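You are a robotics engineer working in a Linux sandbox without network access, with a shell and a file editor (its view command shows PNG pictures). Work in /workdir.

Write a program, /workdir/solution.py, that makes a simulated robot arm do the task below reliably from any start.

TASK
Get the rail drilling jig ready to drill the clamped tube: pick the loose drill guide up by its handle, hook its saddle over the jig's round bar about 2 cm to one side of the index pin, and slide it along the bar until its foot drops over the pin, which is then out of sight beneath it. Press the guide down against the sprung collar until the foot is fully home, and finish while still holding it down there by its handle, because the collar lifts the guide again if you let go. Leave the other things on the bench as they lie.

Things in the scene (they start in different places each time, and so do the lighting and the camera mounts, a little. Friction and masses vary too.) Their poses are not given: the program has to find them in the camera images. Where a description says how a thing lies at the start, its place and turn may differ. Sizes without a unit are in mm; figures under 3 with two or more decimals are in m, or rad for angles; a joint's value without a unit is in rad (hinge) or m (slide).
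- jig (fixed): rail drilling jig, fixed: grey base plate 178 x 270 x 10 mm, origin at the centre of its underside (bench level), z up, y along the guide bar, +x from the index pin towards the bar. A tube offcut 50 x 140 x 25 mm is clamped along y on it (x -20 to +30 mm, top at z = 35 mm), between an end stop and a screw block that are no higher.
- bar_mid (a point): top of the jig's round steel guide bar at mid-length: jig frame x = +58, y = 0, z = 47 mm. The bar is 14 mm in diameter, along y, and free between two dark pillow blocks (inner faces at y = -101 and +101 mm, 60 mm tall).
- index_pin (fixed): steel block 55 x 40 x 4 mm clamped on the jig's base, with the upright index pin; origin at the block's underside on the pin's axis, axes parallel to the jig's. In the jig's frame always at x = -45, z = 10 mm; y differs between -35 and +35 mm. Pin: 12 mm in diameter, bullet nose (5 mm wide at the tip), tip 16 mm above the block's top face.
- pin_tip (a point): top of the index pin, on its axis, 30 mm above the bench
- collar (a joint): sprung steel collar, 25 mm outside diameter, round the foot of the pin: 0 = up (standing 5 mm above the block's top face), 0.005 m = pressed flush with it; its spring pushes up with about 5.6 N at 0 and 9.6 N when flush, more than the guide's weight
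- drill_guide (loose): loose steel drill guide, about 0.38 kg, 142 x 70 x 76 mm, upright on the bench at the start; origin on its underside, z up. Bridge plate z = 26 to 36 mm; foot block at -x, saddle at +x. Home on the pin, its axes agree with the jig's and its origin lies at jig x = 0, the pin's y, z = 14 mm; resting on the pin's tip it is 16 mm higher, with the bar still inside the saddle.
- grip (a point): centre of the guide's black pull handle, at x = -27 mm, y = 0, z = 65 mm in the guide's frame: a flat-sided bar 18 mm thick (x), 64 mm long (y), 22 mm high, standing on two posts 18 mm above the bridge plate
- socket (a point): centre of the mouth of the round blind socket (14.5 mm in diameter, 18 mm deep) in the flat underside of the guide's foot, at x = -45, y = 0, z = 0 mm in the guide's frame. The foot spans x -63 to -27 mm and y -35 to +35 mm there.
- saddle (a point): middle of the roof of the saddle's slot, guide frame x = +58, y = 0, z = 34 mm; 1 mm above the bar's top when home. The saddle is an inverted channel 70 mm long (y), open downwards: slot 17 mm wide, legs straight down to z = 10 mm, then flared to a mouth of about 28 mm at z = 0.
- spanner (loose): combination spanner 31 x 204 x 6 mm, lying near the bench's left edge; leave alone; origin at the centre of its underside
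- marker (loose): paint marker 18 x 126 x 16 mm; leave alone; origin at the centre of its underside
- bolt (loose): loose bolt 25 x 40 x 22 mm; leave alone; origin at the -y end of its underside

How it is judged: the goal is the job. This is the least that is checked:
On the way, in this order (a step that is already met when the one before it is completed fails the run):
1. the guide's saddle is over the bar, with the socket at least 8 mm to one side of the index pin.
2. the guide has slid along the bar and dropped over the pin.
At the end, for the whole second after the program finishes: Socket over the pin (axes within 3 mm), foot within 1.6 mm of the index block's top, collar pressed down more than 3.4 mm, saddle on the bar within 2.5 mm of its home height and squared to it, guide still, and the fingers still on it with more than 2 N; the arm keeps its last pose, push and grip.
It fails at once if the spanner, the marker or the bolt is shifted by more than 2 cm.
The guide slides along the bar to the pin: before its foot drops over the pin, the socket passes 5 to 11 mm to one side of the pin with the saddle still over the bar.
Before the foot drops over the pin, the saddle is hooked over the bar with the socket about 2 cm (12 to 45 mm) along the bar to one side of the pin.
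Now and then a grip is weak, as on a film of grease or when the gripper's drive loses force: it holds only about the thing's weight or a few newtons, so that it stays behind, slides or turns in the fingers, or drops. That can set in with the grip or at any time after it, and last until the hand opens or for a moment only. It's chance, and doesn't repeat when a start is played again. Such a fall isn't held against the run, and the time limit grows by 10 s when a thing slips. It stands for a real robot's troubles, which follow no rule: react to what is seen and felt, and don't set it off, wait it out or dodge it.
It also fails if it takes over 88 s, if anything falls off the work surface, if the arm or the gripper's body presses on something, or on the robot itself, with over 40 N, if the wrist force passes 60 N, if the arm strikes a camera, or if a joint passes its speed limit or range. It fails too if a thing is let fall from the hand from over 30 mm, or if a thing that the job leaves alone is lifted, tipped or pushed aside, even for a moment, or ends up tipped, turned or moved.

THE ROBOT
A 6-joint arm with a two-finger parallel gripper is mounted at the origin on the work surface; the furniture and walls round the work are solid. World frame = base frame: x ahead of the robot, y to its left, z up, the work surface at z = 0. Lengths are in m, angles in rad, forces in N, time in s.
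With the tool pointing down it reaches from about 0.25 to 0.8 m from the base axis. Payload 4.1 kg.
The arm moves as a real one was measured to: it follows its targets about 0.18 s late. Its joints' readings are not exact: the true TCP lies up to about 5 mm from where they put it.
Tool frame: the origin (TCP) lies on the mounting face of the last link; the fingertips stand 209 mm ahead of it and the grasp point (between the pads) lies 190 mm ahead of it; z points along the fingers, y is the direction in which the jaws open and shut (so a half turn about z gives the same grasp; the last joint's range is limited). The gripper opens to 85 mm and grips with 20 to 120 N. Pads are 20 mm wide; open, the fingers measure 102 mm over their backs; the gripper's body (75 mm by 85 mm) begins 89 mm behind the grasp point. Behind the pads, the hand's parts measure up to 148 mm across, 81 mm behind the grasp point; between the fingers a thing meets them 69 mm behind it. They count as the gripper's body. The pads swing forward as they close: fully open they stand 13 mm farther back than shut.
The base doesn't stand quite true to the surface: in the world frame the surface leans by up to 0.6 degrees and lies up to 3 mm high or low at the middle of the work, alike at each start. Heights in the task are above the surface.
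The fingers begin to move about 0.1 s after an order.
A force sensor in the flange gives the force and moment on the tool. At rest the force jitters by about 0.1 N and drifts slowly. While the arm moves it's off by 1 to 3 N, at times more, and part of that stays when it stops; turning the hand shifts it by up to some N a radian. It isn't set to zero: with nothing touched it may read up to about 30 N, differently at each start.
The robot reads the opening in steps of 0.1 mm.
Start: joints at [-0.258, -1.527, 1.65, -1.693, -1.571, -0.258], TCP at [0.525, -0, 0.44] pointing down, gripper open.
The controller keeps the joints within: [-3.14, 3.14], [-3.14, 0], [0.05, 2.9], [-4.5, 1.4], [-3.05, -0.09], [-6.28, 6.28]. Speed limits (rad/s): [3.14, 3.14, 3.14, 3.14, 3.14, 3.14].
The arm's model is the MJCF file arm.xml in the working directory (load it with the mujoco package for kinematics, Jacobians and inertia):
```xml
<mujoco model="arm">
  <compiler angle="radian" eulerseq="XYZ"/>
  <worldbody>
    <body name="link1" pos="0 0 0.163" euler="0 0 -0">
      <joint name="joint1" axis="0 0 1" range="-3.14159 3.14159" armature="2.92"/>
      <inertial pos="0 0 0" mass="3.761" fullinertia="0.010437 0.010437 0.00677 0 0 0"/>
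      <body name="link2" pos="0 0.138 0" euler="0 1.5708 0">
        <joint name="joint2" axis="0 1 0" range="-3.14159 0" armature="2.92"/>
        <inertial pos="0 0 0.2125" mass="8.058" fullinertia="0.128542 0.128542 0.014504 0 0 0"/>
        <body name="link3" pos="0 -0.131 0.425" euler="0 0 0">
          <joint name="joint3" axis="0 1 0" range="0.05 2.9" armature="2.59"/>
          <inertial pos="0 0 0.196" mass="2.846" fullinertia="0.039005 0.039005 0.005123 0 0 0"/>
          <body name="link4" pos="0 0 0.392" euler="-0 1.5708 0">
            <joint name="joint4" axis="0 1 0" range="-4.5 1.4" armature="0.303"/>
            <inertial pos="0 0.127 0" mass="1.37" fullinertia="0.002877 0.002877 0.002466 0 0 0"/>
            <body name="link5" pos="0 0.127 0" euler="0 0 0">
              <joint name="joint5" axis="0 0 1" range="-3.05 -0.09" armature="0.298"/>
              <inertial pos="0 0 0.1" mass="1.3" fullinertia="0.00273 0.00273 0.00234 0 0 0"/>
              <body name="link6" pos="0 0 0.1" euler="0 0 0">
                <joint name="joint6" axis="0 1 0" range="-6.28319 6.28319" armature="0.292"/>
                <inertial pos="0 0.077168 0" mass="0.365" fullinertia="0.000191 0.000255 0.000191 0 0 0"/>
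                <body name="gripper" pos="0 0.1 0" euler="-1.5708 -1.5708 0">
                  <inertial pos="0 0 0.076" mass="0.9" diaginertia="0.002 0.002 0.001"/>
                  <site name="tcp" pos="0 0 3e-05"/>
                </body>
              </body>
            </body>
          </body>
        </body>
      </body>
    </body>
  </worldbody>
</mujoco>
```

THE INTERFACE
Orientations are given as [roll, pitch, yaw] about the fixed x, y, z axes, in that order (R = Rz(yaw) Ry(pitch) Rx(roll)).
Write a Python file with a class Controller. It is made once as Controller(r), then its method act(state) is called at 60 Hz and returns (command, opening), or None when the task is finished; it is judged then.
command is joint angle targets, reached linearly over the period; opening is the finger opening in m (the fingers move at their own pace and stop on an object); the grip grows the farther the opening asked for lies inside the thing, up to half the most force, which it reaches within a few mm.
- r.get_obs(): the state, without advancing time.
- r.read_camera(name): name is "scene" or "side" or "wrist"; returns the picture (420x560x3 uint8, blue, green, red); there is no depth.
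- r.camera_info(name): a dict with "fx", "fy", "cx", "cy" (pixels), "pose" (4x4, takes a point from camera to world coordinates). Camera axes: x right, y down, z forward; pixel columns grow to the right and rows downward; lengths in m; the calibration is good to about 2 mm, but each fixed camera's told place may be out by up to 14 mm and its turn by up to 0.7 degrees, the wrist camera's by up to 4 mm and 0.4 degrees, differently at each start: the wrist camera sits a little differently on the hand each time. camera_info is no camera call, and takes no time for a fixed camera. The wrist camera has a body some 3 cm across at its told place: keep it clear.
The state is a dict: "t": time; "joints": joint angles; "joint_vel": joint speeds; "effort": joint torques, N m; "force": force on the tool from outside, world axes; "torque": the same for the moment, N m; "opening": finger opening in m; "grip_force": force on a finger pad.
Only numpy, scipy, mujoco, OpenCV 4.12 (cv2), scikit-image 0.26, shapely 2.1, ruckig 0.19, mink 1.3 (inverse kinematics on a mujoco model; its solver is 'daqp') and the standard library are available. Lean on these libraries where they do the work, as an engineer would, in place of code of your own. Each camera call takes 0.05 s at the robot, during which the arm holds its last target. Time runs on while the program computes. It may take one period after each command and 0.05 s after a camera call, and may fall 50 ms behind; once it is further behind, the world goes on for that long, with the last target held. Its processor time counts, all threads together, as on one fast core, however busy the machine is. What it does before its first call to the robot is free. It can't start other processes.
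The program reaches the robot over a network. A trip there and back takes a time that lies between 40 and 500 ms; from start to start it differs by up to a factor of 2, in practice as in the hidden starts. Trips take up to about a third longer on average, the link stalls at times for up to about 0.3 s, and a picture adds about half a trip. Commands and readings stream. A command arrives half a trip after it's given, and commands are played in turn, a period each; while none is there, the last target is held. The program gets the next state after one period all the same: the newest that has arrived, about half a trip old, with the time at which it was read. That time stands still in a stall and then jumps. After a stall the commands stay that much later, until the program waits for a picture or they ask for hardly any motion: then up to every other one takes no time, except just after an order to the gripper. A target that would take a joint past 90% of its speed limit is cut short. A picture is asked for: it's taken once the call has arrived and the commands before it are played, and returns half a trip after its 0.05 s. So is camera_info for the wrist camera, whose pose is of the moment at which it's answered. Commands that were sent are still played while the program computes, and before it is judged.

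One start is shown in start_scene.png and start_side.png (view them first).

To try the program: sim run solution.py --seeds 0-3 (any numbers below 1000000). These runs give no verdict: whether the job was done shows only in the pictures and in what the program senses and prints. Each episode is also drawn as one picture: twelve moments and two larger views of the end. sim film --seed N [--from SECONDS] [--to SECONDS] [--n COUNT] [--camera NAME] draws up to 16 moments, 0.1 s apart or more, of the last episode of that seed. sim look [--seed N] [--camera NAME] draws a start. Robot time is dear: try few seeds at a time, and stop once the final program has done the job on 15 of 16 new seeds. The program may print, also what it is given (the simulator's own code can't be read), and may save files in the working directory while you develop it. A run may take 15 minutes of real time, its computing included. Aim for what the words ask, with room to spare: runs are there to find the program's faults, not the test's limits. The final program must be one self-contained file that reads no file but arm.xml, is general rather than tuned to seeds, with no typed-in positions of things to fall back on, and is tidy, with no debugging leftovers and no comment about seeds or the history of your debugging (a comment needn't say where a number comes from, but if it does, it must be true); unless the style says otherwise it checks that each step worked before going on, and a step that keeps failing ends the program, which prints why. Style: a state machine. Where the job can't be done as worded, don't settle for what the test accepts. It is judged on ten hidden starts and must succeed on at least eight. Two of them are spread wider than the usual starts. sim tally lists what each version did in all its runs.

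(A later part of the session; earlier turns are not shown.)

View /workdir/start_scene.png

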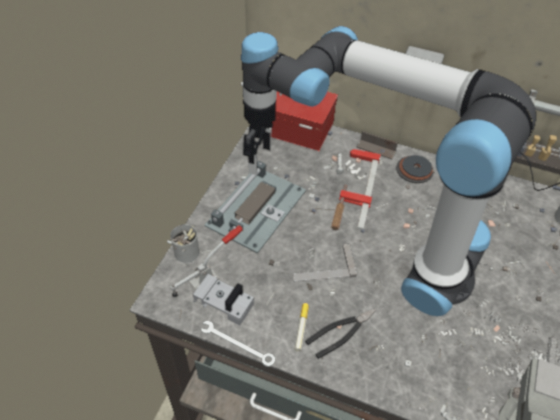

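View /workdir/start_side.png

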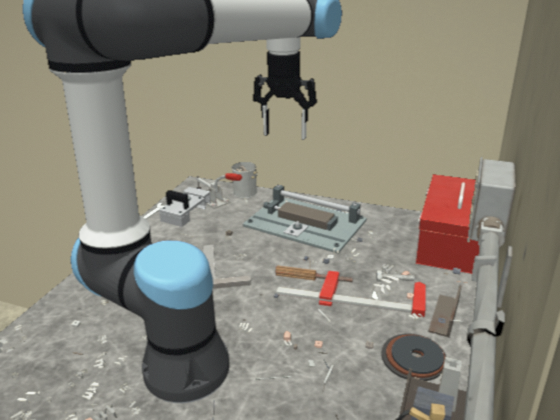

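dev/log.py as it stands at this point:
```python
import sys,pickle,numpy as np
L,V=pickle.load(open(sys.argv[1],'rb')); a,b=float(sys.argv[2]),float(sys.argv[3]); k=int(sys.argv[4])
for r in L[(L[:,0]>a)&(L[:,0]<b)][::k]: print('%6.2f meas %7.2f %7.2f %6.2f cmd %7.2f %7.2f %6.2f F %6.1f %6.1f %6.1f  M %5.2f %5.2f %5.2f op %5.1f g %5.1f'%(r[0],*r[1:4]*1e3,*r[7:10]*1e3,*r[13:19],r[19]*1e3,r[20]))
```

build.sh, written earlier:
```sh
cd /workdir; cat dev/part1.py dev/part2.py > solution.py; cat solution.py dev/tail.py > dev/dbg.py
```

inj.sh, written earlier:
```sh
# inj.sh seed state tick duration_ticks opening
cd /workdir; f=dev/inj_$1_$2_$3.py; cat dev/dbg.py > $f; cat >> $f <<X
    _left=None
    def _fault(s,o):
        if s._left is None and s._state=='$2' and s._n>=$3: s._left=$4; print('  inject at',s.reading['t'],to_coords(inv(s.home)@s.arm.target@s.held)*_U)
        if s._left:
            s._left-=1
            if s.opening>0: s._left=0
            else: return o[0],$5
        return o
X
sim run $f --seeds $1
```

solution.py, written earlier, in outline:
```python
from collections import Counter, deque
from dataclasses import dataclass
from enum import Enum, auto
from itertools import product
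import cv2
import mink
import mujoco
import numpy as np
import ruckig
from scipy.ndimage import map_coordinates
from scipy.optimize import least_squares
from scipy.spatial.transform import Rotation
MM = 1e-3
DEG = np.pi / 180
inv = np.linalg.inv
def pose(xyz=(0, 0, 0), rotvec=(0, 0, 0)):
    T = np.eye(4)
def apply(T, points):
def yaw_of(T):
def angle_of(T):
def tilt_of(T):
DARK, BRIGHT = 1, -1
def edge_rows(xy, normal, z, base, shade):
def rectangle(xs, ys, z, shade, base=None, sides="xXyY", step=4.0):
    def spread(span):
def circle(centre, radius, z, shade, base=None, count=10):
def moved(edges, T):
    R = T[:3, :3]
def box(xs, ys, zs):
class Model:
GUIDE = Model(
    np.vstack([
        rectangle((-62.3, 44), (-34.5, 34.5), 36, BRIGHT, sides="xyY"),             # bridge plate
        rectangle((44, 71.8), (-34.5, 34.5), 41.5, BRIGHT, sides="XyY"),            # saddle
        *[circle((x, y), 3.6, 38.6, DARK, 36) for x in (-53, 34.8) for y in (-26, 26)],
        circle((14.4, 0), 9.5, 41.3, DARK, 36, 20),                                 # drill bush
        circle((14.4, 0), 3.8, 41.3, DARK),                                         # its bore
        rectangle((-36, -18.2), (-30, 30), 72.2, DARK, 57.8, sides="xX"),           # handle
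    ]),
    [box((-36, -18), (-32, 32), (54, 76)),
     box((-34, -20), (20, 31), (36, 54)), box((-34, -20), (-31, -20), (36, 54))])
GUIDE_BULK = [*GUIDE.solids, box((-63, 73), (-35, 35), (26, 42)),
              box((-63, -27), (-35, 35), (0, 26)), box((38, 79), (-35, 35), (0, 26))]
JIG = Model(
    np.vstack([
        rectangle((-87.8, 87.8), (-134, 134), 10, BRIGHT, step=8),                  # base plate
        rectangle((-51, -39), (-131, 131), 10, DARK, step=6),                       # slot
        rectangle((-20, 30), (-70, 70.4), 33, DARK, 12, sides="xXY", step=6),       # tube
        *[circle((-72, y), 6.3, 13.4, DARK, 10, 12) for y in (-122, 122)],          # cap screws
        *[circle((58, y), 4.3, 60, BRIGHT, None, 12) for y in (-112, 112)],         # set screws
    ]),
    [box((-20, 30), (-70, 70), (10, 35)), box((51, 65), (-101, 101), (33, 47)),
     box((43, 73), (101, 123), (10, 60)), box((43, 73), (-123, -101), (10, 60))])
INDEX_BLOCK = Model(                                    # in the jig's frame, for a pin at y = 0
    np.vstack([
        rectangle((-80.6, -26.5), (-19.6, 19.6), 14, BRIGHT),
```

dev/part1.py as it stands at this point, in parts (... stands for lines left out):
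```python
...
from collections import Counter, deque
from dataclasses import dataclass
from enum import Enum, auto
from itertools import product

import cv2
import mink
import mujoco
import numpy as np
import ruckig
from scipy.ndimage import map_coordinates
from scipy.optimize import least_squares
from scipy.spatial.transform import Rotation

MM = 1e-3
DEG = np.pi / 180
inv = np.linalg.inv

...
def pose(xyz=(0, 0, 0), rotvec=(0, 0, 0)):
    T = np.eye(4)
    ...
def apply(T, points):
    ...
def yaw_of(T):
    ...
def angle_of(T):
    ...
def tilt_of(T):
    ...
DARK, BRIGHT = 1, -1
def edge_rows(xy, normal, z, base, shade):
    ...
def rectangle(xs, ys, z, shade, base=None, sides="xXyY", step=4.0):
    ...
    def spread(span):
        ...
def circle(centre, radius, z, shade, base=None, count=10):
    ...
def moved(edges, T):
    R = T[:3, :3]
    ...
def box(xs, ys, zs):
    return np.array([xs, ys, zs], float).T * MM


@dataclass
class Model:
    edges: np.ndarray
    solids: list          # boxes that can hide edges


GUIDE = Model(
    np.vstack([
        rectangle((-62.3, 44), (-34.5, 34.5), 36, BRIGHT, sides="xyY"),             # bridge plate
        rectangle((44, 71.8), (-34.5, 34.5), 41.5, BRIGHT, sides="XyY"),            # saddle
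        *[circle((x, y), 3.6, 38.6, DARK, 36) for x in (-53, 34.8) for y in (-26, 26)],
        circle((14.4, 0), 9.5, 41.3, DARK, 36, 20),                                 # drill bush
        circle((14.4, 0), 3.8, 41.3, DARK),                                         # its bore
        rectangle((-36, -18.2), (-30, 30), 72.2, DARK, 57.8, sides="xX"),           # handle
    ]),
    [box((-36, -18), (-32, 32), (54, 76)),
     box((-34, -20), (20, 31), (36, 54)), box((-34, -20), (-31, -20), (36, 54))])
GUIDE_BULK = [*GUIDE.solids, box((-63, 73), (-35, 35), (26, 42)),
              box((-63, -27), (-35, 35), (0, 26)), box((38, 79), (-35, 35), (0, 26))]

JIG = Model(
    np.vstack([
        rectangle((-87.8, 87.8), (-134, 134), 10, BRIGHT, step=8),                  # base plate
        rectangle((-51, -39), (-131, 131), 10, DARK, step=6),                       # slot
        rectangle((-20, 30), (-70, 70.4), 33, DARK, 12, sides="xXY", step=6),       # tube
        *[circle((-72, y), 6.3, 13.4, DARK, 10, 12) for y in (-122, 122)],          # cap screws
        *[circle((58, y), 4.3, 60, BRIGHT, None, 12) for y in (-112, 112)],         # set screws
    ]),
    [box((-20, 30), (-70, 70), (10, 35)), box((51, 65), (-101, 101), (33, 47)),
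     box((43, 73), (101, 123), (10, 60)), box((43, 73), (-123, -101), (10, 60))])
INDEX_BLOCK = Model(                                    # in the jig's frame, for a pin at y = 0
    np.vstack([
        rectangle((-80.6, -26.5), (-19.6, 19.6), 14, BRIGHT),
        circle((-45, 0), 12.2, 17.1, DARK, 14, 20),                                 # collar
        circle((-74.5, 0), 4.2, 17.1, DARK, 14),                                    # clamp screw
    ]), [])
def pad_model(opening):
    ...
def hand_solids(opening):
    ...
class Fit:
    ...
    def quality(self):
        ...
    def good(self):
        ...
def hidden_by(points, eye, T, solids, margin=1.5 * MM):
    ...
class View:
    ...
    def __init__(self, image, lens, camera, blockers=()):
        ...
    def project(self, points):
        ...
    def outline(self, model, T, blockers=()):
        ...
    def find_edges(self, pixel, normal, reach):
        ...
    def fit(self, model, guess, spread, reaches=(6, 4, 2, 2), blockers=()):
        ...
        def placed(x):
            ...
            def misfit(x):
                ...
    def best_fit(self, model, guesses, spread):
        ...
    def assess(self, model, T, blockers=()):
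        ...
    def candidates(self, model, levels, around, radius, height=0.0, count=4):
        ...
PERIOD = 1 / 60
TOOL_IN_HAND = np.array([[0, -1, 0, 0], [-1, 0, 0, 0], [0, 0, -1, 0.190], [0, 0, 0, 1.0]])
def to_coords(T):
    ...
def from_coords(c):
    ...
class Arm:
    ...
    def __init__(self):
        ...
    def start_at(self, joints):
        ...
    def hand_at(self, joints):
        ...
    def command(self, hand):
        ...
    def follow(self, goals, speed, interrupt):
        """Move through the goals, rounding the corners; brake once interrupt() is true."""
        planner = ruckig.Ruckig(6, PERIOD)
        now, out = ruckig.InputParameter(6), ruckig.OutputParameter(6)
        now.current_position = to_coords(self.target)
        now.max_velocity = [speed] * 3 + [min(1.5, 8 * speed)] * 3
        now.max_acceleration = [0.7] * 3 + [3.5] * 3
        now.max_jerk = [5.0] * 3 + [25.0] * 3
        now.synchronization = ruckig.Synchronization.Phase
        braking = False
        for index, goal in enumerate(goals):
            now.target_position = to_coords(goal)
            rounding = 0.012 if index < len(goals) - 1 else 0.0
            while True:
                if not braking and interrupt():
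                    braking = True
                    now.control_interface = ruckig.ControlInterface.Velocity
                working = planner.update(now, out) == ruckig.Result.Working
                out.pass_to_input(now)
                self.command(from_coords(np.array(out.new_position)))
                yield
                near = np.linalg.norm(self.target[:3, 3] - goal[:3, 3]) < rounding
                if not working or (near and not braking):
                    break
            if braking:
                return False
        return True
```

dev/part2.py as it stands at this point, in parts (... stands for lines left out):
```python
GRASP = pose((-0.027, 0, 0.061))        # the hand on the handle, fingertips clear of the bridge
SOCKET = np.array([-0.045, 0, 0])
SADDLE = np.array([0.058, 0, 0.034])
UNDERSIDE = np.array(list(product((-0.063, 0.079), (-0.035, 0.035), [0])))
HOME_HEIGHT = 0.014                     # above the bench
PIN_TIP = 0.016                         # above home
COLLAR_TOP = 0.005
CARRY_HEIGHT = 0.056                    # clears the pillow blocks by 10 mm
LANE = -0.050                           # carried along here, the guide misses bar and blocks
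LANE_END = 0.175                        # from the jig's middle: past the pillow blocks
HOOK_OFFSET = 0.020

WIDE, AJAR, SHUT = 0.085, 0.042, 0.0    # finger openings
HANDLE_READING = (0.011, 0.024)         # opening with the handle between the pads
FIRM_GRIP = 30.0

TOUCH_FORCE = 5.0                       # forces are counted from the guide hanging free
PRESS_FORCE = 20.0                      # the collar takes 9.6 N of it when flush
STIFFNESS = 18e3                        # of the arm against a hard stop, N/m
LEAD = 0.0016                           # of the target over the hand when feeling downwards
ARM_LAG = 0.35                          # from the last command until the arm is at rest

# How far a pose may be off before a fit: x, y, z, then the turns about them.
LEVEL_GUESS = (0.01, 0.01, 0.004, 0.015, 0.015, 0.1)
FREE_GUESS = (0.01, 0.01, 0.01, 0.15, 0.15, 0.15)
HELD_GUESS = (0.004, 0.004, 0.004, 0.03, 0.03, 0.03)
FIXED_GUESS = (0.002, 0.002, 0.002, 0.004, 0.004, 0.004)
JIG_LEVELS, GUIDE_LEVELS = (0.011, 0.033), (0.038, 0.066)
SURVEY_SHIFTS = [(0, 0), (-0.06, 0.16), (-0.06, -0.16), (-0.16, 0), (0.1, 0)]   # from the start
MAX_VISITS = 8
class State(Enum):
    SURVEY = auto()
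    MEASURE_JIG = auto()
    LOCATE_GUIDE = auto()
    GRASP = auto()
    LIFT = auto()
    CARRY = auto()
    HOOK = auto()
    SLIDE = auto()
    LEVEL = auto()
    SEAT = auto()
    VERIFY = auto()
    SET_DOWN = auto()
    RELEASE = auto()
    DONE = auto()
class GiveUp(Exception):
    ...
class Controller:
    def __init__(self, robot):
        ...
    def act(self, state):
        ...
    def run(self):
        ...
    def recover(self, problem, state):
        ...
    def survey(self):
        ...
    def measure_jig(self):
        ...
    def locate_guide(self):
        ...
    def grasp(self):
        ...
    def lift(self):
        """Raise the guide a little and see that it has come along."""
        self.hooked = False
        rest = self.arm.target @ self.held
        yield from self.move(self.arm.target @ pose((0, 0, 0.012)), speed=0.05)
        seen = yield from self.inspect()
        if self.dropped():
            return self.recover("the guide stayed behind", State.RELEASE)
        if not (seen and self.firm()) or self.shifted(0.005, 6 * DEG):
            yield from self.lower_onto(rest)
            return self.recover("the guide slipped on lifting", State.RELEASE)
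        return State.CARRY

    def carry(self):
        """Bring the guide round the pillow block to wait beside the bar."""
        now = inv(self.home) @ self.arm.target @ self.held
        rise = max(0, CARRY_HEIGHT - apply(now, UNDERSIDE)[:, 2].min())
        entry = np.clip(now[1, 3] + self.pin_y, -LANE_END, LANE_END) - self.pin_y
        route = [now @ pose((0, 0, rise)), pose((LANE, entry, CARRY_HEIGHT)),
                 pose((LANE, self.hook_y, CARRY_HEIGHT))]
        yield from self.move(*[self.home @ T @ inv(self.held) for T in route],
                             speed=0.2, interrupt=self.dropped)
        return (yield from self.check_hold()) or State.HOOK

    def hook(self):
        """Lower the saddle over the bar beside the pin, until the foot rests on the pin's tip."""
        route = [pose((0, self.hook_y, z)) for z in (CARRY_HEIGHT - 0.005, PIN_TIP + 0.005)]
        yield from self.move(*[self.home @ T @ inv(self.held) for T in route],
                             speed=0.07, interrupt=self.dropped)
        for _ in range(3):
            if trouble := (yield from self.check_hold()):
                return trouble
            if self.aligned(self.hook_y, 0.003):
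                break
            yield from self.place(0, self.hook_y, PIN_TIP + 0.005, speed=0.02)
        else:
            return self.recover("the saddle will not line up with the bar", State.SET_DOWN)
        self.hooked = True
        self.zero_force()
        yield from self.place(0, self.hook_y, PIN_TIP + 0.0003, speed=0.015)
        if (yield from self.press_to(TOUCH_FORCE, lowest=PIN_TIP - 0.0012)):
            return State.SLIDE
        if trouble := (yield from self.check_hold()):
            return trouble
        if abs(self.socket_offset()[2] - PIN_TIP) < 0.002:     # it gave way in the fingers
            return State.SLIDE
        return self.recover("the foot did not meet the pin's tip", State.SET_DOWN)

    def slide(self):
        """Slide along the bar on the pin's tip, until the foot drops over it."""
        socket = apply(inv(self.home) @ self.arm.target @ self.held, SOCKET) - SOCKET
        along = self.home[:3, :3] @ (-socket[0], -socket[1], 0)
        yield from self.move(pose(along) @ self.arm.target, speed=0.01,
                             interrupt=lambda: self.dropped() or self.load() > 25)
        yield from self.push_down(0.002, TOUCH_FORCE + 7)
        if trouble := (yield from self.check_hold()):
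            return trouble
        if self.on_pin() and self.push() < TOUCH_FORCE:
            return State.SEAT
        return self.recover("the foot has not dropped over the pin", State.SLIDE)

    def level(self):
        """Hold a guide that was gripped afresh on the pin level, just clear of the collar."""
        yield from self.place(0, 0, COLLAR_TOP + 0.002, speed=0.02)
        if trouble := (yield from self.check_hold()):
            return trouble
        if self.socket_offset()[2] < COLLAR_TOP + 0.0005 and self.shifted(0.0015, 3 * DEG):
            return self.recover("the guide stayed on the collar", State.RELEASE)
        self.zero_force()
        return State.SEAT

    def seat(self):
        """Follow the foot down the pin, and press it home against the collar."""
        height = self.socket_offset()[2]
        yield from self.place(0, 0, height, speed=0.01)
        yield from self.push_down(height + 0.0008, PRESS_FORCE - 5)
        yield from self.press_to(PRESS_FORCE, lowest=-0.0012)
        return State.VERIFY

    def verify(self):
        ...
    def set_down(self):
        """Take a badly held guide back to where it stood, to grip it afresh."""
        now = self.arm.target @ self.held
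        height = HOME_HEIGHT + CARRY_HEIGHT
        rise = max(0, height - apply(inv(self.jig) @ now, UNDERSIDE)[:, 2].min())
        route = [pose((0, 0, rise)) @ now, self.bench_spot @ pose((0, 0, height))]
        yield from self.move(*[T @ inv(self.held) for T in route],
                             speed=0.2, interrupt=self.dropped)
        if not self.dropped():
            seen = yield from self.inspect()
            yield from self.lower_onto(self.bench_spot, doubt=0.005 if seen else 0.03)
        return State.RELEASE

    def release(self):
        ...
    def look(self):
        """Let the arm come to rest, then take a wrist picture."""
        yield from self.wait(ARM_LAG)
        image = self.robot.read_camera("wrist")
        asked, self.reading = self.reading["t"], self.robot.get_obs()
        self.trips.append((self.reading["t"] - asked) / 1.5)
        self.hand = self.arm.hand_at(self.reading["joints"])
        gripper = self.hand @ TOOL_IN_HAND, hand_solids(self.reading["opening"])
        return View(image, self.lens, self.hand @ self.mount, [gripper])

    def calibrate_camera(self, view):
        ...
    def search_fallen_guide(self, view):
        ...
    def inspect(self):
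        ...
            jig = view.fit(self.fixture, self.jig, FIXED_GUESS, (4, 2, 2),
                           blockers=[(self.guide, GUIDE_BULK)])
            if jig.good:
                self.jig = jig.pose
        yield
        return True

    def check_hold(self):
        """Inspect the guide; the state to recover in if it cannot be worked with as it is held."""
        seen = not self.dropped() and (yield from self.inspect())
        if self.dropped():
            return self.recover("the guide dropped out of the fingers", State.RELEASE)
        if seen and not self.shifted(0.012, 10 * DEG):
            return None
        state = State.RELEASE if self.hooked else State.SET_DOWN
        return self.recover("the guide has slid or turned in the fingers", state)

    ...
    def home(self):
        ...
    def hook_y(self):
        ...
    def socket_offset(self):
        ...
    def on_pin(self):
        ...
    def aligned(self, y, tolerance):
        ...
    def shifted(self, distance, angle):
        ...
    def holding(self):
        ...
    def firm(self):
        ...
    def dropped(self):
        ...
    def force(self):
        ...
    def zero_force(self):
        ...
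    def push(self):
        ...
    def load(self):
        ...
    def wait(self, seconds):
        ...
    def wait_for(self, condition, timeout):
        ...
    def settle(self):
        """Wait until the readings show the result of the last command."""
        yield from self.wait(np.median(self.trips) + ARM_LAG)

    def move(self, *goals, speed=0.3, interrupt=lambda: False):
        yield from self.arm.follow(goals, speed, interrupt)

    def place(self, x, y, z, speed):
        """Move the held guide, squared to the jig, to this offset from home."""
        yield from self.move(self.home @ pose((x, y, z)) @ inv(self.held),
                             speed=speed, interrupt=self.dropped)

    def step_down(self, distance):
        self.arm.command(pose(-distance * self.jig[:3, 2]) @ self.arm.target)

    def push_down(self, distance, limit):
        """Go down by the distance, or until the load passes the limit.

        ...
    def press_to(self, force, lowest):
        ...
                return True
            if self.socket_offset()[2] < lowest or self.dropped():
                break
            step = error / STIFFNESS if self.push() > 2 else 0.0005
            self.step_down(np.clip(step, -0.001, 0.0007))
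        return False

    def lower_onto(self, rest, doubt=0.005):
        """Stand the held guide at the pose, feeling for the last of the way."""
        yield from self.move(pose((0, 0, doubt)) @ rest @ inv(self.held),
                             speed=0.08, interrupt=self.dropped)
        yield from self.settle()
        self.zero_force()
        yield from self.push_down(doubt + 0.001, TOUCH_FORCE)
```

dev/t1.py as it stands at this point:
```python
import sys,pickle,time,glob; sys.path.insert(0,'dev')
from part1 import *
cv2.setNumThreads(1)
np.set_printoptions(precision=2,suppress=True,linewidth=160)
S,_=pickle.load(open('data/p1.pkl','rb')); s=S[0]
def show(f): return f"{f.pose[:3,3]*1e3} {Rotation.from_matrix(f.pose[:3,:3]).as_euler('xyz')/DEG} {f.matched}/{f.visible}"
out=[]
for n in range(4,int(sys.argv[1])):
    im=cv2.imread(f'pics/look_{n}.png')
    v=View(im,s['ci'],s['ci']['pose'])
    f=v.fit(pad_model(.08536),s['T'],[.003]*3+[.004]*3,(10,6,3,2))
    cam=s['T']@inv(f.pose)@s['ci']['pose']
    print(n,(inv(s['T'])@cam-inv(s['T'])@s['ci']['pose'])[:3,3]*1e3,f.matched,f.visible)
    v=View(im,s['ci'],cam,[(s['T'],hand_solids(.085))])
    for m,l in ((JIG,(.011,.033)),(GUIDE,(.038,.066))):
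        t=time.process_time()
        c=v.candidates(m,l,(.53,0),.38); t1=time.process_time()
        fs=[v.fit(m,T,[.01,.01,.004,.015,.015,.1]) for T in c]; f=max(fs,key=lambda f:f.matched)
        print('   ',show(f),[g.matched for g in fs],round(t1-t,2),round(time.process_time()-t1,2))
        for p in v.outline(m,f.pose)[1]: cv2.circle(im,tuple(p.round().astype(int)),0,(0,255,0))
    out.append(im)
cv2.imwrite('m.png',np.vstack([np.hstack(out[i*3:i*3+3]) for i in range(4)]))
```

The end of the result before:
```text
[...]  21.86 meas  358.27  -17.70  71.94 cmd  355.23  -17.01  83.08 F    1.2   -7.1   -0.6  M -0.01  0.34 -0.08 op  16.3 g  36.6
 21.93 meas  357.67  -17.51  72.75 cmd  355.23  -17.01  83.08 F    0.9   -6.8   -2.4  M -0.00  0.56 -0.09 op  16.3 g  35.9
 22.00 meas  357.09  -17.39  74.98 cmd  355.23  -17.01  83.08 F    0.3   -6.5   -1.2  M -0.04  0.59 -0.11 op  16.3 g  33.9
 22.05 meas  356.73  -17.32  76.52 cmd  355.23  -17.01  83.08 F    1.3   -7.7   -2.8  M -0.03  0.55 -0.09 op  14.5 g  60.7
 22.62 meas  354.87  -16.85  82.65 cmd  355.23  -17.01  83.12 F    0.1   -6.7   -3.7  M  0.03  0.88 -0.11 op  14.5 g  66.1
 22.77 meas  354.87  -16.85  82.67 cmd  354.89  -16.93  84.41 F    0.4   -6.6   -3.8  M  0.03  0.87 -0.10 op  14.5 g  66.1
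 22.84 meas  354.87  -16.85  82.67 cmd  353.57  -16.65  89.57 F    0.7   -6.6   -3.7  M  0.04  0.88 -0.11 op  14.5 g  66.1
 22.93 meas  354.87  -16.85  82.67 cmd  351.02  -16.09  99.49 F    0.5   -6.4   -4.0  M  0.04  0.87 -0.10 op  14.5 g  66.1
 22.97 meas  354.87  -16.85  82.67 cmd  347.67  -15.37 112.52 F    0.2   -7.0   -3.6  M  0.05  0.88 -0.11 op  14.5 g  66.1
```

```bash
cd /workdir; python - <<'E'
import pickle,cv2,numpy as np
L,V=pickle.load(open('data/run_1799222688_174.pkl','rb'))
ims=[cv2.resize(V[i]['im'][100:380,100:480],None,fx=2,fy=2,interpolation=cv2.INTER_CUBIC) for i in (2,3)]
cv2.imwrite('m.png',np.hstack(ims))
E
sim film --seed 8 --from 0 --to 14 --n 4 --camera side; python dev/log.py data/run_1799222688_174.pkl 9.9 12.2 6
```

View /workdir/m.png

```text
picture: /workdir/pics/part_0_8.png
  9.92 meas  412.48  154.59  68.64 cmd  412.43  154.56  67.82 F   -0.8    8.0    3.8  M  0.10 -0.15  0.09 op  42.0 g   0.0
 10.05 meas  412.44  154.57  68.01 cmd  412.43  154.56  67.82 F   -1.3    7.6    3.8  M  0.10 -0.15  0.10 op  34.9 g   0.0
 10.14 meas  412.44  154.56  67.89 cmd  412.43  154.56  67.82 F   -0.9    7.7    4.4  M  0.10 -0.16  0.11 op  21.1 g   0.0
 10.24 meas  412.70  154.58  68.13 cmd  412.46  154.57  68.30 F   -1.4    7.9    9.2  M  0.06  0.06  0.08 op  15.2 g  60.7
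 10.32 meas  412.71  154.58  68.13 cmd  412.69  154.65  71.99 F   -1.6    7.8    9.4  M  0.07  0.09  0.06 op  15.2 g  60.7
 10.43 meas  412.70  154.58  68.13 cmd  413.00  154.74  76.92 F   -1.4    7.9    9.6  M  0.06  0.09  0.06 op  15.2 g  60.7
 10.55 meas  412.71  154.58  68.13 cmd  413.17  154.80  79.65 F   -1.8    8.0    9.4  M  0.07  0.09  0.06 op  15.2 g  60.7
 10.64 meas  412.71  154.58  68.13 cmd  413.18  154.80  79.79 F   -1.4    7.5    9.8  M  0.07  0.09  0.07 op  15.2 g  60.7
 10.74 meas  412.71  154.58  68.13 cmd  413.18  154.80  79.79 F   -1.5    7.4    9.2  M  0.07  0.08  0.07 op  15.2 g  60.7
 10.84 meas  412.58  154.57  68.33 cmd  413.18  154.80  79.79 F   -0.9    7.5    2.5  M  0.09 -0.31  0.11 op  15.2 g  59.9
 10.94 meas  412.28  154.59  69.97 cmd  413.18  154.80  79.79 F   -2.0    7.5    0.1  M  0.13 -0.15  0.09 op  15.2 g  59.8
 11.93 meas  412.96  154.80  79.57 cmd  413.20  154.80  80.04 F   -1.2    7.8    0.1  M  0.10 -0.16  0.09 op  15.2 g  59.8
 12.03 meas  412.96  154.79  79.57 cmd  413.44  154.86  83.64 F   -0.9    7.8   -0.0  M  0.12 -0.15  0.10 op  15.2 g  59.8
 12.13 meas  412.96  154.79  79.57 cmd  414.11  155.01  93.86 F   -1.0    7.7    0.1  M  0.10 -0.16  0.10 op  15.2 g  59.8
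```

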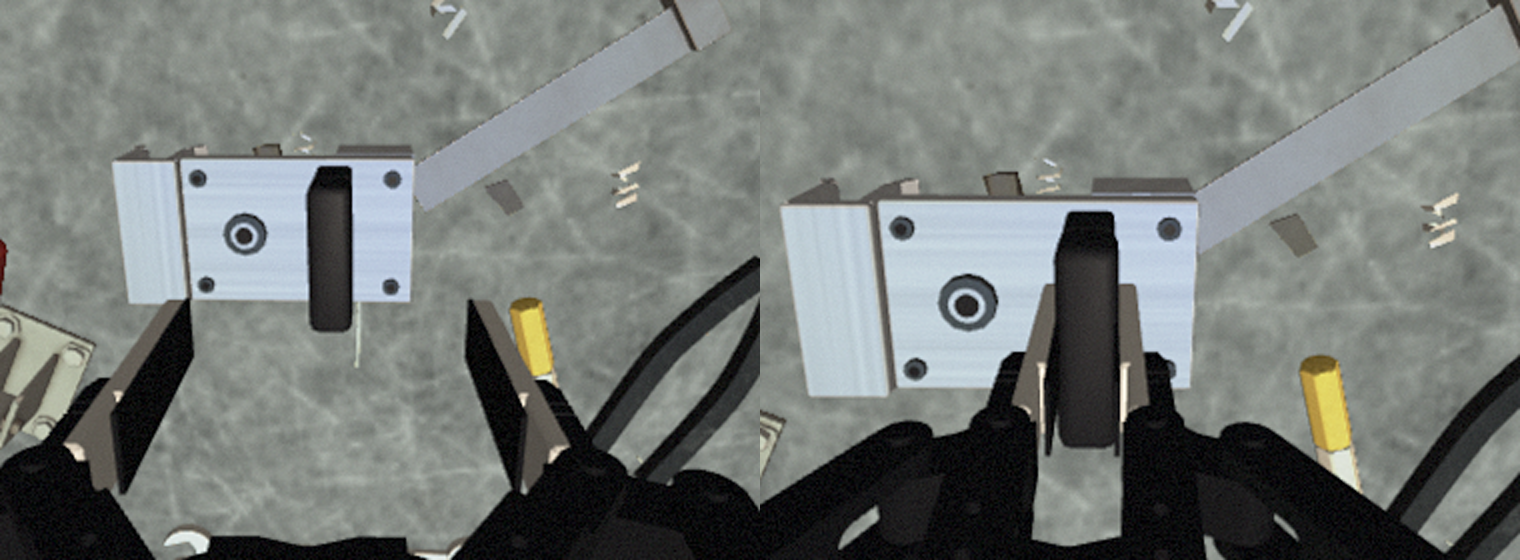

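```bash
cd /workdir; python - <<'E'
s=open('dev/part1.py').read()
s=s.replace("import ruckig\n","import ruckig\nimport shapely\n")
open('dev/part1.py','w').write(s)
s=open('dev/part2.py').read()
def rep(a,b):
    global s
    assert a in s,a
    s=s.replace(a,b)
def between(a,b,new):
    global s
    s=s[:s.index(a)]+new+s[s.index(b):]
rep('''CARRY_HEIGHT = 0.056                    # clears the pillow blocks by 10 mm
''','''CARRY_HEIGHT = 0.039                    # clears the bar by 6 mm
HIGH_CARRY = 0.056                      # clears the pillow blocks by 10 mm
''')
rep("LANE_END = 0.175 ","LANE_END = 0.185 ")
rep('''HOOK_OFFSET = 0.020
''','''HOOK_OFFSET = 0.020
PILLOW_BLOCKS = shapely.MultiPolygon([shapely.box(0.043, y, 0.073, y + 0.022)      # jig frame
                                      for y in (-0.123, 0.101)])
''')
rep("LEAD = 0.0016 ","LEAD = 0.0017 ")
rep("yield from self.lower_onto(rest)","yield from self.lower_onto(rest, doubt=0.003 if seen else 0.012)")
between("    def carry(self):","    def slide(self):",'''    def carry(self):
        """Bring the guide low round the pillow block, to wait beside the bar."""
        now = inv(self.home) @ self.arm.target @ self.held
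        entry = np.clip(now[1, 3] + self.pin_y, -LANE_END, LANE_END) - self.pin_y
        corners = [apply(pose((0, self.pin_y, 0)) @ T, UNDERSIDE)[:, :2]
                   for T in (now, pose((LANE, entry, 0)))]
        swept = shapely.MultiPoint(np.vstack(corners)).convex_hull
        height = HIGH_CARRY if swept.distance(PILLOW_BLOCKS) < 0.007 else CARRY_HEIGHT
        rise = max(0, height - apply(now, UNDERSIDE)[:, 2].min())
        yield from self.bring(self.home @ now @ pose((0, 0, rise)),
                              self.home @ pose((LANE, entry, height)),
                              self.home @ pose((LANE, self.hook_y, CARRY_HEIGHT)), speed=0.2)
        return (yield from self.check_hold(supported=False)) or State.HOOK

    def hook(self):
        """Lower the saddle over the bar beside the pin, until the foot rests on the pin's tip."""
        self.zero_force()
        yield from self.bring(self.home @ pose((0, self.hook_y, CARRY_HEIGHT)), speed=0.1)
        yield from self.push_down(CARRY_HEIGHT - PIN_TIP + 0.0002, TOUCH_FORCE + 2)
        touched = yield from self.press_to(TOUCH_FORCE, lowest=PIN_TIP - 0.0012)
        if trouble := (yield from self.check_hold(supported=touched)):
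            return trouble
        if not self.aligned(self.hook_y, 0.004) or abs(self.socket_offset()[2] - PIN_TIP) > 0.002:
            return self.recover("the guide does not rest on the pin's tip as it should", State.LIFT)
        self.hooked = True
        return State.SLIDE

''')
rep('''        if trouble := (yield from self.check_hold()):
            return trouble
        if self.on_pin() and self.push() < TOUCH_FORCE:
            return State.SEAT
        return self.recover("the foot has not dropped over the pin", State.SLIDE)
''','''        if trouble := (yield from self.check_hold()):
            return trouble
        if self.on_pin() and self.push() < TOUCH_FORCE:
            return State.SEAT
        if self.on_pin():
            return self.recover("the foot binds on the pin", State.RELEASE)
        if self.aligned(0, 0.007) and self.push() < 3 * TOUCH_FORCE and first_try:
            return self.recover("the foot has not dropped over the pin", State.SLIDE)
        return self.recover("the foot has missed the pin", State.LIFT)
''')
# simpler slide ending
between('''        if self.on_pin() and self.push() < TOUCH_FORCE:
            return State.SEAT
        if self.on_pin():''',"    def level(self):",'''        if self.on_pin() and self.push() < TOUCH_FORCE:
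            return State.SEAT
        if self.on_pin():
            return self.recover("the foot binds on the pin", State.RELEASE)
        if np.linalg.norm(self.socket_offset()[:2]) > 0.002 and self.push() < 3 * TOUCH_FORCE:
            return self.recover("the foot is not over the pin yet", State.SLIDE)
        return self.recover("the foot has not dropped over the pin", State.LIFT)

''')
rep("yield from self.place(0, 0, COLLAR_TOP + 0.002, speed=0.02)","yield from self.bring(self.home @ pose((0, 0, COLLAR_TOP + 0.002)), speed=0.02)")
rep("yield from self.place(0, 0, height, speed=0.01)","yield from self.bring(self.home @ pose((0, 0, height)), speed=0.01)")
between("    def place(self","    def step_down(",'''    def bring(self, *poses, speed):
        """Move the held guide through these world poses, stopping if it is lost."""
        yield from self.move(*[T @ inv(self.held) for T in poses],
                             speed=speed, interrupt=self.dropped)

''')
rep('''        height = HOME_HEIGHT + CARRY_HEIGHT
''','''        height = HOME_HEIGHT + HIGH_CARRY
''')
rep('''        route = [pose((0, 0, rise)) @ now, self.bench_spot @ pose((0, 0, height))]
        yield from self.move(*[T @ inv(self.held) for T in route],
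                             speed=0.2, interrupt=self.dropped)
''','''        yield from self.bring(pose((0, 0, rise)) @ now, pose((0, 0, height)) @ self.bench_spot,
                              speed=0.2)
''')
rep('''        yield from self.move(pose((0, 0, doubt)) @ rest @ inv(self.held),
                             speed=0.08, interrupt=self.dropped)
''','''        yield from self.bring(pose((0, 0, doubt)) @ rest, speed=0.08)
''')
rep("def lower_onto(self, rest, doubt=0.005):","def lower_onto(self, rest, doubt):")
rep("def check_hold(self):","def check_hold(self, supported=True):")
rep("state = State.RELEASE if self.hooked else State.SET_DOWN","state = State.RELEASE if supported else State.SET_DOWN")
open('dev/part2.py','w').write(s)
E
sed -n '/def lift/,/def release/p' dev/part2.py
```

```text
    def lift(self):
        """Raise the guide a little and see that it has come along."""
        self.hooked = False
        rest = self.arm.target @ self.held
        yield from self.move(self.arm.target @ pose((0, 0, 0.012)), speed=0.05)
        seen = yield from self.inspect()
        if self.dropped():
            return self.recover("the guide stayed behind", State.RELEASE)
        if not (seen and self.firm()) or self.shifted(0.005, 6 * DEG):
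            yield from self.lower_onto(rest, doubt=0.003 if seen else 0.012)
            return self.recover("the guide slipped on lifting", State.RELEASE)
        return State.CARRY

    def carry(self):
        """Bring the guide low round the pillow block, to wait beside the bar."""
        now = inv(self.home) @ self.arm.target @ self.held
        entry = np.clip(now[1, 3] + self.pin_y, -LANE_END, LANE_END) - self.pin_y
        corners = [apply(pose((0, self.pin_y, 0)) @ T, UNDERSIDE)[:, :2]
                   for T in (now, pose((LANE, entry, 0)))]
        swept = shapely.MultiPoint(np.vstack(corners)).convex_hull
        height = HIGH_CARRY if swept.distance(PILLOW_BLOCKS) < 0.007 else CARRY_HEIGHT
        rise = max(0, height - apply(now, UNDERSIDE)[:, 2].min())
        yield from self.bring(self.home @ now @ pose((0, 0, rise)),
                              self.home @ pose((LANE, entry, height)),
                              self.home @ pose((LANE, self.hook_y, CARRY_HEIGHT)), speed=0.2)
        return (yield from self.check_hold(supported=False)) or State.HOOK

    def hook(self):
        """Lower the saddle over the bar beside the pin, until the foot rests on the pin's tip."""
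        self.zero_force()
        yield from self.bring(self.home @ pose((0, self.hook_y, CARRY_HEIGHT)), speed=0.1)
        yield from self.push_down(CARRY_HEIGHT - PIN_TIP + 0.0002, TOUCH_FORCE + 2)
        touched = yield from self.press_to(TOUCH_FORCE, lowest=PIN_TIP - 0.0012)
        if trouble := (yield from self.check_hold(supported=touched)):
            return trouble
        if not self.aligned(self.hook_y, 0.004) or abs(self.socket_offset()[2] - PIN_TIP) > 0.002:
            return self.recover("the guide does not rest on the pin's tip as it should", State.LIFT)
        self.hooked = True
        return State.SLIDE

    def slide(self):
        """Slide along the bar on the pin's tip, until the foot drops over it."""
        socket = apply(inv(self.home) @ self.arm.target @ self.held, SOCKET) - SOCKET
        along = self.home[:3, :3] @ (-socket[0], -socket[1], 0)
        yield from self.move(pose(along) @ self.arm.target, speed=0.01,
                             interrupt=lambda: self.dropped() or self.load() > 25)
        yield from self.push_down(0.002, TOUCH_FORCE + 7)
        if trouble := (yield from self.check_hold()):
            return trouble
        if self.on_pin() and self.push() < TOUCH_FORCE:
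            return State.SEAT
        if self.on_pin():
            return self.recover("the foot binds on the pin", State.RELEASE)
        if np.linalg.norm(self.socket_offset()[:2]) > 0.002 and self.push() < 3 * TOUCH_FORCE:
            return self.recover("the foot is not over the pin yet", State.SLIDE)
        return self.recover("the foot has not dropped over the pin", State.LIFT)

    def level(self):
        """Hold a guide that was gripped afresh on the pin level, just clear of the collar."""
        yield from self.bring(self.home @ pose((0, 0, COLLAR_TOP + 0.002)), speed=0.02)
        if trouble := (yield from self.check_hold()):
            return trouble
        if self.socket_offset()[2] < COLLAR_TOP + 0.0005 and self.shifted(0.0015, 3 * DEG):
            return self.recover("the guide stayed on the collar", State.RELEASE)
        self.zero_force()
        return State.SEAT

    def seat(self):
        """Follow the foot down the pin, and press it home against the collar."""
        height = self.socket_offset()[2]
        yield from self.bring(self.home @ pose((0, 0, height)), speed=0.01)
        yield from self.push_down(height + 0.0008, PRESS_FORCE - 5)
        yield from self.press_to(PRESS_FORCE, lowest=-0.0012)
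        return State.VERIFY

    def verify(self):
        """See and feel that the guide is home, and held there firmly by its handle."""
        if trouble := (yield from self.check_hold()):
            return trouble
        yield from self.wait(0.15)
        saddle = apply(inv(self.home) @ self.guide, SADDLE) - SADDLE
        ridden_up = (self.held @ GRASP)[2, 3] > 0.003       # fingertips near the bridge plate
        if ridden_up or not self.firm() or self.push() < PRESS_FORCE - 5:
            problem = "the fingers do not hold the push"
        elif not self.aligned(0, 0.002) or self.socket_offset()[2] > 0.0012 or saddle[2] > 0.002:
            problem = "the guide is not home"
        else:
            return State.DONE
        rise = max(0.001, COLLAR_TOP - self.socket_offset()[2])     # let the collar up gently
        yield from self.move(pose((0, 0, rise)) @ self.hand, speed=0.02)
        return self.recover(problem, State.RELEASE)

    def set_down(self):
        """Take a badly held guide back to where it stood, to grip it afresh."""
        now = self.arm.target @ self.held
        height = HOME_HEIGHT + HIGH_CARRY
        rise = max(0, height - apply(inv(self.jig) @ now, UNDERSIDE)[:, 2].min())
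        yield from self.bring(pose((0, 0, rise)) @ now, pose((0, 0, height)) @ self.bench_spot,
                              speed=0.2)
        if not self.dropped():
            seen = yield from self.inspect()
            yield from self.lower_onto(self.bench_spot, doubt=0.005 if seen else 0.03)
        return State.RELEASE

    def release(self):
```

```bash
cd /workdir; python - <<'E'
s=open('dev/part1.py').read()
a='''            now.target_position = to_coords(goal)
'''
assert a in s
s=s.replace(a,'''            coords = to_coords(goal)
            coords[5] = np.unwrap([now.current_position[5], coords[5]])[1]
            now.target_position = coords
''')
open('dev/part1.py','w').write(s)
s=open('dev/part2.py').read()
def rep(a,b):
    global s
    assert a in s,a
    s=s.replace(a,b)
rep('''return self.recover("the guide does not rest on the pin's tip as it should", State.LIFT)''','''return self.recover("the guide does not rest squarely on the pin's tip", State.CARRY)''')
rep('''has not dropped over the pin", State.LIFT)''','''has not dropped over the pin", State.CARRY)''')
rep('''        self.hooked = False
        rest =''','''        rest =''')
rep('''to wait beside the bar."""
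''','''to wait beside the bar."""
        self.hooked = False
''')
rep('''["t"] - asked) / 1.5)''','''["t"] - asked) / 1.5)    # a picture takes 1.5 trips''')
open('dev/part2.py','w').write(s)
E
sh dev/build.sh; sh dev/inj.sh 8 hook 130 15 0.021 > o1 & sh dev/inj.sh 10 carry 60 5 0.0195 > o2 ; wait; cat o1 o2; for s in $(seq 200 235); do sim look --seed $s --camera wrist; done | tail -1
```

```text
seed 8: ran (60.08 s, 2.24 s of it while the program computed)
  peaks (forces smoothed over 0.04 s; joint_speed as a share of its limit): {'wrist_N': 20.59, 'joint_speed': 0.45}
  printed:
       11.9 lift   held [ 0.05 -0.58 -0.18  0.26  0.14  0.01] home [-158.09  249.65    3.54   -1.45    2.97    0.88] F -0.2 g 60 op 15.2
       15.4 carry  held [ 0.05 -0.57 -0.14  0.24  0.19  0.03] home [-50.76  20.55  38.91  -0.04   0.05  -0.08] F 0.4 g 60 op 15.2
      inject at 17.4833 [-0.   20.   34.51 -0.    0.   -0.  ]
       25.5 hook   held [ -0.47   2.77 -21.81  -8.79   2.82  -0.01] home [-2.35 13.27 14.74 -9.06  2.48 -0.03] F 5.8 g 60 op 13.3
    25.5 s: the guide has slid or turned in the fingers; going to RELEASE
       32.0 lift   held [ 0.07 -0.13 -2.46  0.44 -0.03  0.07] home [ -2.19  16.49  23.18 -11.09   3.54  -0.71] F -0.6 g 60 op 15.1
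       34.2 carry  held [ 0.07 -0.08 -2.31  0.32  0.08  0.03] home [-50.21  19.88  39.09  -0.12   0.14  -0.04] F -0.0 g 60 op 15.1
       47.1 hook   held [ 0.08 -0.03 -2.45  0.02  0.19  0.  ] home [-0.06 19.76 16.51 -0.31  0.03 -0.04] F 5.7 g 60 op 15.1
       50.7 slide  held [ 0.1   0.03 -2.62  0.22 -0.01 -0.01] home [-0.12  0.35 13.73 -0.11 -0.13 -0.05] F 0.2 g 60 op 15.1
       58.1 verify held [ 0.06  0.15 -2.66  0.33  0.27 -0.  ] home [ 0.4  -0.16  0.61  0.04  0.14 -0.01] F 21.5 g 62 op 15.1
    Done: the guide is home on the pin and held down.
    survey 0.3, measure_jig 1.4, locate_guide 5.8, grasp 8.2, lift 10.1, carry 11.9, hook 15.4, release 25.5, locate_guide 26.8, grasp 28.5, lift 30.4, carry 32.0, hook 34.2, slide 47.1, seat 50.7, verify 57.0
    data/run_1799222996_174.pkl trip [0.56 0.48 0.48 0.51 0.49] pin -0.0012991738516440893 F 21.280696267824442
seed 8 drawn, picture: /workdir/pics/film_12_8.png
1 run
seed 10: ran (50.28 s, 2.46 s of it while the program computed)
  peaks (forces smoothed over 0.04 s; joint_speed as a share of its limit): {'wrist_N': 14.69, 'joint_speed': 0.46}
  printed:
       11.4 lift   held [ 0.08 -0.82 -0.15  0.55  0.01  0.03] home [-31.89 181.82  -2.32   0.29   0.14  22.91] F 0.7 g 59 op 15.3
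      inject at 12.3667 [-46.12 160.99  39.12   0.1   -0.01   2.74]
    13.6 s: the guide dropped out of the fingers; going to RELEASE
       22.8 lift   held [ 0.06 -0.49  0.11  0.45  0.17  0.08] home [-34.06 139.89  -2.3   -0.05   0.12  10.9 ] F 1.0 g 59 op 15.3
       25.8 carry  held [ 0.05 -0.62  0.28  0.71  0.18  0.08] home [-50.61 -19.45  38.5    0.23   0.01   0.03] F 1.4 g 59 op 15.3
       37.6 hook   held [ 0.05 -0.49 -0.03  0.84  0.32  0.14] home [ -0.13 -20.05  16.35   0.1    0.06   0.01] F 6.3 g 60 op 15.3
       41.0 slide  held [ 0.08 -0.56 -0.14  0.84  0.12  0.11] home [-0.09  0.19 13.72  0.1  -0.17 -0.02] F -0.1 g 59 op 15.3
       48.4 verify held [ 0.1  -0.38 -0.4   1.    0.24  0.09] home [ 0.42  0.02 -0.2   0.09 -0.04  0.02] F 17.2 g 61 op 15.3
    Done: the guide is home on the pin and held down.
    survey 0.2, measure_jig 1.3, locate_guide 5.5, grasp 7.8, lift 9.8, carry 11.4, release 13.6, locate_guide 14.8, grasp 19.3, lift 21.3, carry 22.8, hook 25.8, slide 37.6, seat 41.0, verify 47.2
    data/run_1799222996_602.pkl trip [0.46 0.49 0.47 0.48 0.54] pin 0.03209913275294404 F 17.370136304785632
seed 10 drawn, picture: /workdir/pics/film_13_10.png
1 run
picture: /workdir/pics/look_52.png
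```

```bash
cd /workdir; sed -i 's/LEAD = 0.0017 /LEAD = 0.0022 /' dev/part2.py; sh dev/build.sh; cat > dev/t5.py <<'E'
import sys,pickle,time,glob; sys.path.insert(0,'.')
from solution import *
cv2.setNumThreads(1)
np.set_printoptions(precision=0,suppress=True,linewidth=160)
S,_=pickle.load(open('data/p1.pkl','rb')); s=S[0]; U=np.array([1e3,1e3,1e3,57.3,57.3,57.3]); M=[]
for n in range(17,53):
    im=cv2.imread(f'pics/look_{n}.png'); v=View(im,s['ci'],s['ci']['pose'])
    f=v.fit(pad_model(.08536),s['T'],[.003]*3+[.004]*3,(10,6,3,2)); cam=s['T']@inv(f.pose)@s['ci']['pose']
    M.append((inv(s['T'])@cam-inv(s['T'])@s['ci']['pose'])[:3,3]*1e3)
    v=View(im,s['ci'],cam,[(s['T'],hand_solids(.085))]); o=f'{n+183} pads {f.matched}/{f.visible}'
    for m,l,r in ((JIG,JIG_LEVELS,.3),(GUIDE,GUIDE_LEVELS,.36)):
        g=v.best_fit(m,v.candidates(m,l,(.525,0),r),LEVEL_GUESS); o+=f'  {(to_coords(g.pose)*U)[[0,1,2,5]]} {g.matched}/{g.visible} {"" if g.good else "BAD"}'
    print(o)
np.set_printoptions(precision=2); print(np.mean(M,0),np.std(M,0))
E
python dev/t5.py
```

```text
200 pads 74/74  [ 543. -145.   -1.   -5.] 261/295   [412. 283.   4.  -9.] 124/130 
201 pads 74/74  [561. -97.  -2.   1.] 263/295   [435. 125.   5. -18.] 82/90 
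202 pads 74/74  [ 552. -134.   -2.   11.] 275/296   [494. 219.  -0.   2.] 154/163 
203 pads 74/74  [ 602. -113.   -2.   -3.] 266/296   [516. 163.   1.  29.] 149/154 
204 pads 74/74  [ 583. -133.   -3.   11.] 272/295   [468. 206.   1.   3.] 129/135 
205 pads 74/74  [523. -95.  -2. -14.] 264/290   [467. 161.   1.   4.] 108/112 
206 pads 74/74  [ 477. -145.   -1.   12.] 214/234   [489.  81.   1.  -6.] 153/157 
207 pads 74/74  [522. -79.  -2.  -8.] 259/291   [460. 186.   3.   2.] 108/113 
208 pads 74/74  [ 482. -107.   -0.   11.] 240/250   [542. 212.   0.  38.] 139/162 
209 pads 73/74  [469. -93.  -0.   7.] 234/240   [463. 208.   1.   9.] 137/142 
210 pads 74/74  [568. -35.  -2.  -2.] 259/290   [483. 264.   2. -18.] 151/159 
211 pads 74/74  [ 470. -138.   -1.    2.] 224/239   [477. 183.   3. -14.] 130/136 
212 pads 74/74  [ 490. -119.   -1.    4.] 272/284   [507. 242.  -0.  32.] 170/183 
213 pads 74/74  [ 511. -139.   -1.  -15.] 267/291   [535. 111.   1.  38.] 192/192 
214 pads 74/74  [ 582. -102.   -1.  -17.] 261/295   [514. 153.   1.  11.] 161/171 
215 pads 74/74  [ 562. -139.   -2.    2.] 269/295   [525. 217.   0.  26.] 156/165 
216 pads 74/74  [ 614. -129.   -3.   -2.] 245/295   [467. 164.   3.   9.] 112/116 
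217 pads 74/74  [ 463. -122.   -1.    7.] 206/232   [485. 234.   1.  18.] 171/180 
218 pads 74/74  [ 540. -101.   -1.  -14.] 230/295   [438. 218.   4. -16.] 120/125 
219 pads 74/74  [497. -64.  -1. -12.] 219/277   [421. 279.   5. -23.] 130/138 
220 pads 74/74  [466. -36.  -0.  16.] 193/219   [441. 209.   1.  27.] 123/124 
221 pads 74/74  [ 562. -152.   -2.   -3.] 263/295   [510. 159.   1. -15.] 155/168 
222 pads 74/74  [568. -90.  -1.   1.] 225/295   [439. 138.   2.   7.] 97/101 
223 pads 74/74  [ 590. -157.   -3.    5.] 275/295   [569.  91.  -2. -30.] 182/185 
224 pads 74/74  [522. -35.  -1.  14.] 258/290   [513. 219.   3. -39.] 112/124 
225 pads 74/74  [ 500. -145.   -1.    8.] 271/290   [522.  77.  -0. -12.] 177/180 
226 pads 74/74  [ 543. -105.   -2.  -16.] 270/295   [502. 264.   1.   5.] 179/187 
227 pads 74/74  [ 575. -144.   -2.   16.] 276/296   [464. 128.   1. -21.] 121/124 
228 pads 74/74  [ 466. -140.   -0.   16.] 201/215   [548.  63.  -1. -27.] 181/185 
229 pads 74/74  [585. -31.  -2.  -6.] 230/291   [428. 260.   3. -31.] 150/155 
230 pads 74/74  [557. -46.  -1.  13.] 250/292   [473. 222.   1.  35.] 189/190 
231 pads 74/74  [ 520. -141.   -1.    2.] 270/292   [492. 159.   0.  30.] 138/138 
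232 pads 74/74  [578. -73.  -1.  -5.] 268/295   [487. 160.   0.  15.] 119/123 
233 pads 74/74  [ 584. -125.   -2.   -5.] 252/295   [507. 150.   0.  30.] 155/158 
234 pads 74/74  [ 539. -147.   -2.  -11.] 277/295   [508.  94.  -1. -24.] 156/159 
235 pads 74/74  [ 500. -117.   -1.   -6.] 269/289   [568.  93.  -1. -23.] 181/185 
[-0.92 -1.19 -0.44] [1.72 1.66 1.59]
```

```bash
cd /workdir; sed -i 's/10, BRIGHT, step=8),                  # base/10, BRIGHT, step=14),                 # base/' dev/part1.py; sh dev/build.sh; python dev/t5.py | awk '{print}' | grep -oE '\] [0-9]+/[0-9]+ (BAD)?' | awk 'NR%2==1{split($2,a,"/"); printf "%.2f ", a[1]/a[2]}'; echo; sh dev/inj.sh 11 carry 70 3000 0.0177 > o1 & sh dev/inj.sh 12 carry 25 4 0.0192 > o2 ; wait; cat o1 o2
```

```text
0.90 0.90 0.92 0.91 0.94 0.92 0.93 0.91 0.95 0.97 0.92 0.96 0.96 0.92 0.90 0.93 0.86 0.89 0.83 0.84 0.90 0.91 0.81 0.93 0.90 0.94 0.92 0.93 0.95 0.84 0.88 0.92 0.94 0.87 0.94 0.93 
seed 11: ran (48.65 s, 1.63 s of it while the program computed)
  peaks (forces smoothed over 0.04 s; joint_speed as a share of its limit): {'wrist_N': 15.31, 'joint_speed': 0.43}
  printed:
       10.5 lift   held [ 0.1  -0.12 -0.44 -0.17  0.03  0.  ] home [-33.98 222.41  -2.71  -0.5    0.04   6.87] F -6.2 g 60 op 15.3
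      inject at 11.675 [-51.01 147.68  39.04  -0.1   -0.01   0.28]
       13.6 carry  held [ 0.07 -0.13 -0.09 -0.09 -0.02  0.  ] home [-51.08 -19.55  39.34   0.09  -0.02  -0.26] F -6.3 g 6 op 17.7
       21.5 hook   held [ 0.05  0.11 -0.44 -0.11  0.26  0.15] home [ -0.28 -20.16  15.46  -0.06   0.26   0.06] F 6.3 g 7 op 17.7
       24.6 slide  held [ 0.09  0.04 -0.39 -0.17  0.02  0.03] home [-0.11  0.02 12.92 -0.09  0.09 -0.07] F -0.3 g 6 op 17.7
       30.5 verify held [-0.    0.03 -0.35 -0.31  0.58 -0.2 ] home [ 0.04 -0.03 -0.23 -0.17  0.44 -0.21] F 19.3 g 10 op 17.7
    31.1 s: the fingers do not hold the push; going to RELEASE
       37.0 level  held [ 0.07 -0.04 -1.95 -0.13  0.16 -0.03] home [-0.42 -0.12  4.85 -0.13  0.22 -0.03] F 2.1 g 17 op 17.2
    37.0 s: the guide stayed on the collar; going to RELEASE
       42.9 level  held [ 0.16 -0.04 -0.38 -0.33 -0.13 -0.04] home [-0.06 -0.24  6.22 -0.32 -0.06 -0.05] F -0.2 g 60 op 15.3
       46.9 verify held [ 0.12  0.06 -0.42 -0.75  0.12 -0.07] home [ 0.35 -0.52 -0.29 -0.47  0.16 -0.02] F 17.5 g 62 op 15.3
    Done: the guide is home on the pin and held down.
    survey 0.2, measure_jig 1.1, locate_guide 5.3, grasp 7.4, lift 9.2, carry 10.5, hook 13.6, slide 21.5, seat 24.6, verify 29.7, release 31.1, locate_guide 32.3, grasp 33.7, level 35.5, release 37.0, locate_guide 38.2, grasp 39.7, level 41.5, seat 42.9, verify 46.0
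    data/run_1799223311_390.pkl trip [0.34 0.36 0.37 0.31 0.33] pin 0.008512485167586417 F 17.671042903013102
seed 11 drawn, picture: /workdir/pics/film_14_11.png
1 run
seed 12: ran (48.06 s, 2.41 s of it while the program computed)
  peaks (forces smoothed over 0.04 s; joint_speed as a share of its limit): {'wrist_N': 15.95, 'joint_speed': 0.45}
  printed:
       10.3 lift   held [ 0.   -0.4  -0.41  0.4   0.06 -0.03] home [ 11.33 248.7   -2.48   0.13   0.06 -34.97] F -4.6 g 60 op 15.2
      inject at 10.7417 [  3.43 222.76  29.75   0.14   0.01 -34.97]
       14.4 carry  held [  0.06  -0.16 -16.63   0.51   0.38  -0.06] home [-50.92 -18.89  23.11   0.14   0.31  -0.09] F -4.6 g 62 op 13.5
    14.4 s: the guide has slid or turned in the fingers; going to SET_DOWN
       17.3 set_down held [  0.09  -0.19 -16.58   0.55   0.36  -0.1 ] home [ 10.86 249.69  56.45  -0.21  -0.07 -35.03] F -4.3 g 62 op 13.5
       25.8 lift   held [ 0.01 -0.24 -0.65  0.2  -0.03 -0.  ] home [ 11.57 249.61  -1.93   0.22   0.06 -35.04] F -0.5 g 60 op 15.2
       29.1 carry  held [ 0.01 -0.1  -0.74  0.15  0.03 -0.04] home [-50.27 -19.69  38.53  -0.04   0.07  -0.02] F -0.4 g 60 op 15.2
       38.3 hook   held [-0.01 -0.12 -0.84  0.43  0.16  0.01] home [ -0.06 -20.26  16.52   0.21   0.13   0.01] F 6.2 g 60 op 15.2
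       41.5 slide  held [ 0.03 -0.16 -1.06  0.34 -0.08 -0.01] home [ 0.17  0.17 13.89  0.15 -0.08 -0.03] F 0.2 g 60 op 15.2
       46.3 verify held [-0.01  0.11 -1.1   0.5   0.13 -0.01] home [ 0.28 -0.02  0.33  0.07  0.12  0.01] F 18.8 g 62 op 15.2
    Done: the guide is home on the pin and held down.
    survey 0.1, measure_jig 1.1, locate_guide 5.1, grasp 7.2, lift 9.1, carry 10.3, set_down 14.4, release 20.2, locate_guide 21.4, grasp 22.7, lift 24.5, carry 25.8, hook 29.1, slide 38.3, seat 41.5, verify 45.5
    data/run_1799223311_135.pkl trip [0.33 0.33 0.36 0.33 0.33] pin 0.026118684890660382 F 18.869542016657174
seed 12 drawn, picture: /workdir/pics/film_15_12.png
1 run
```

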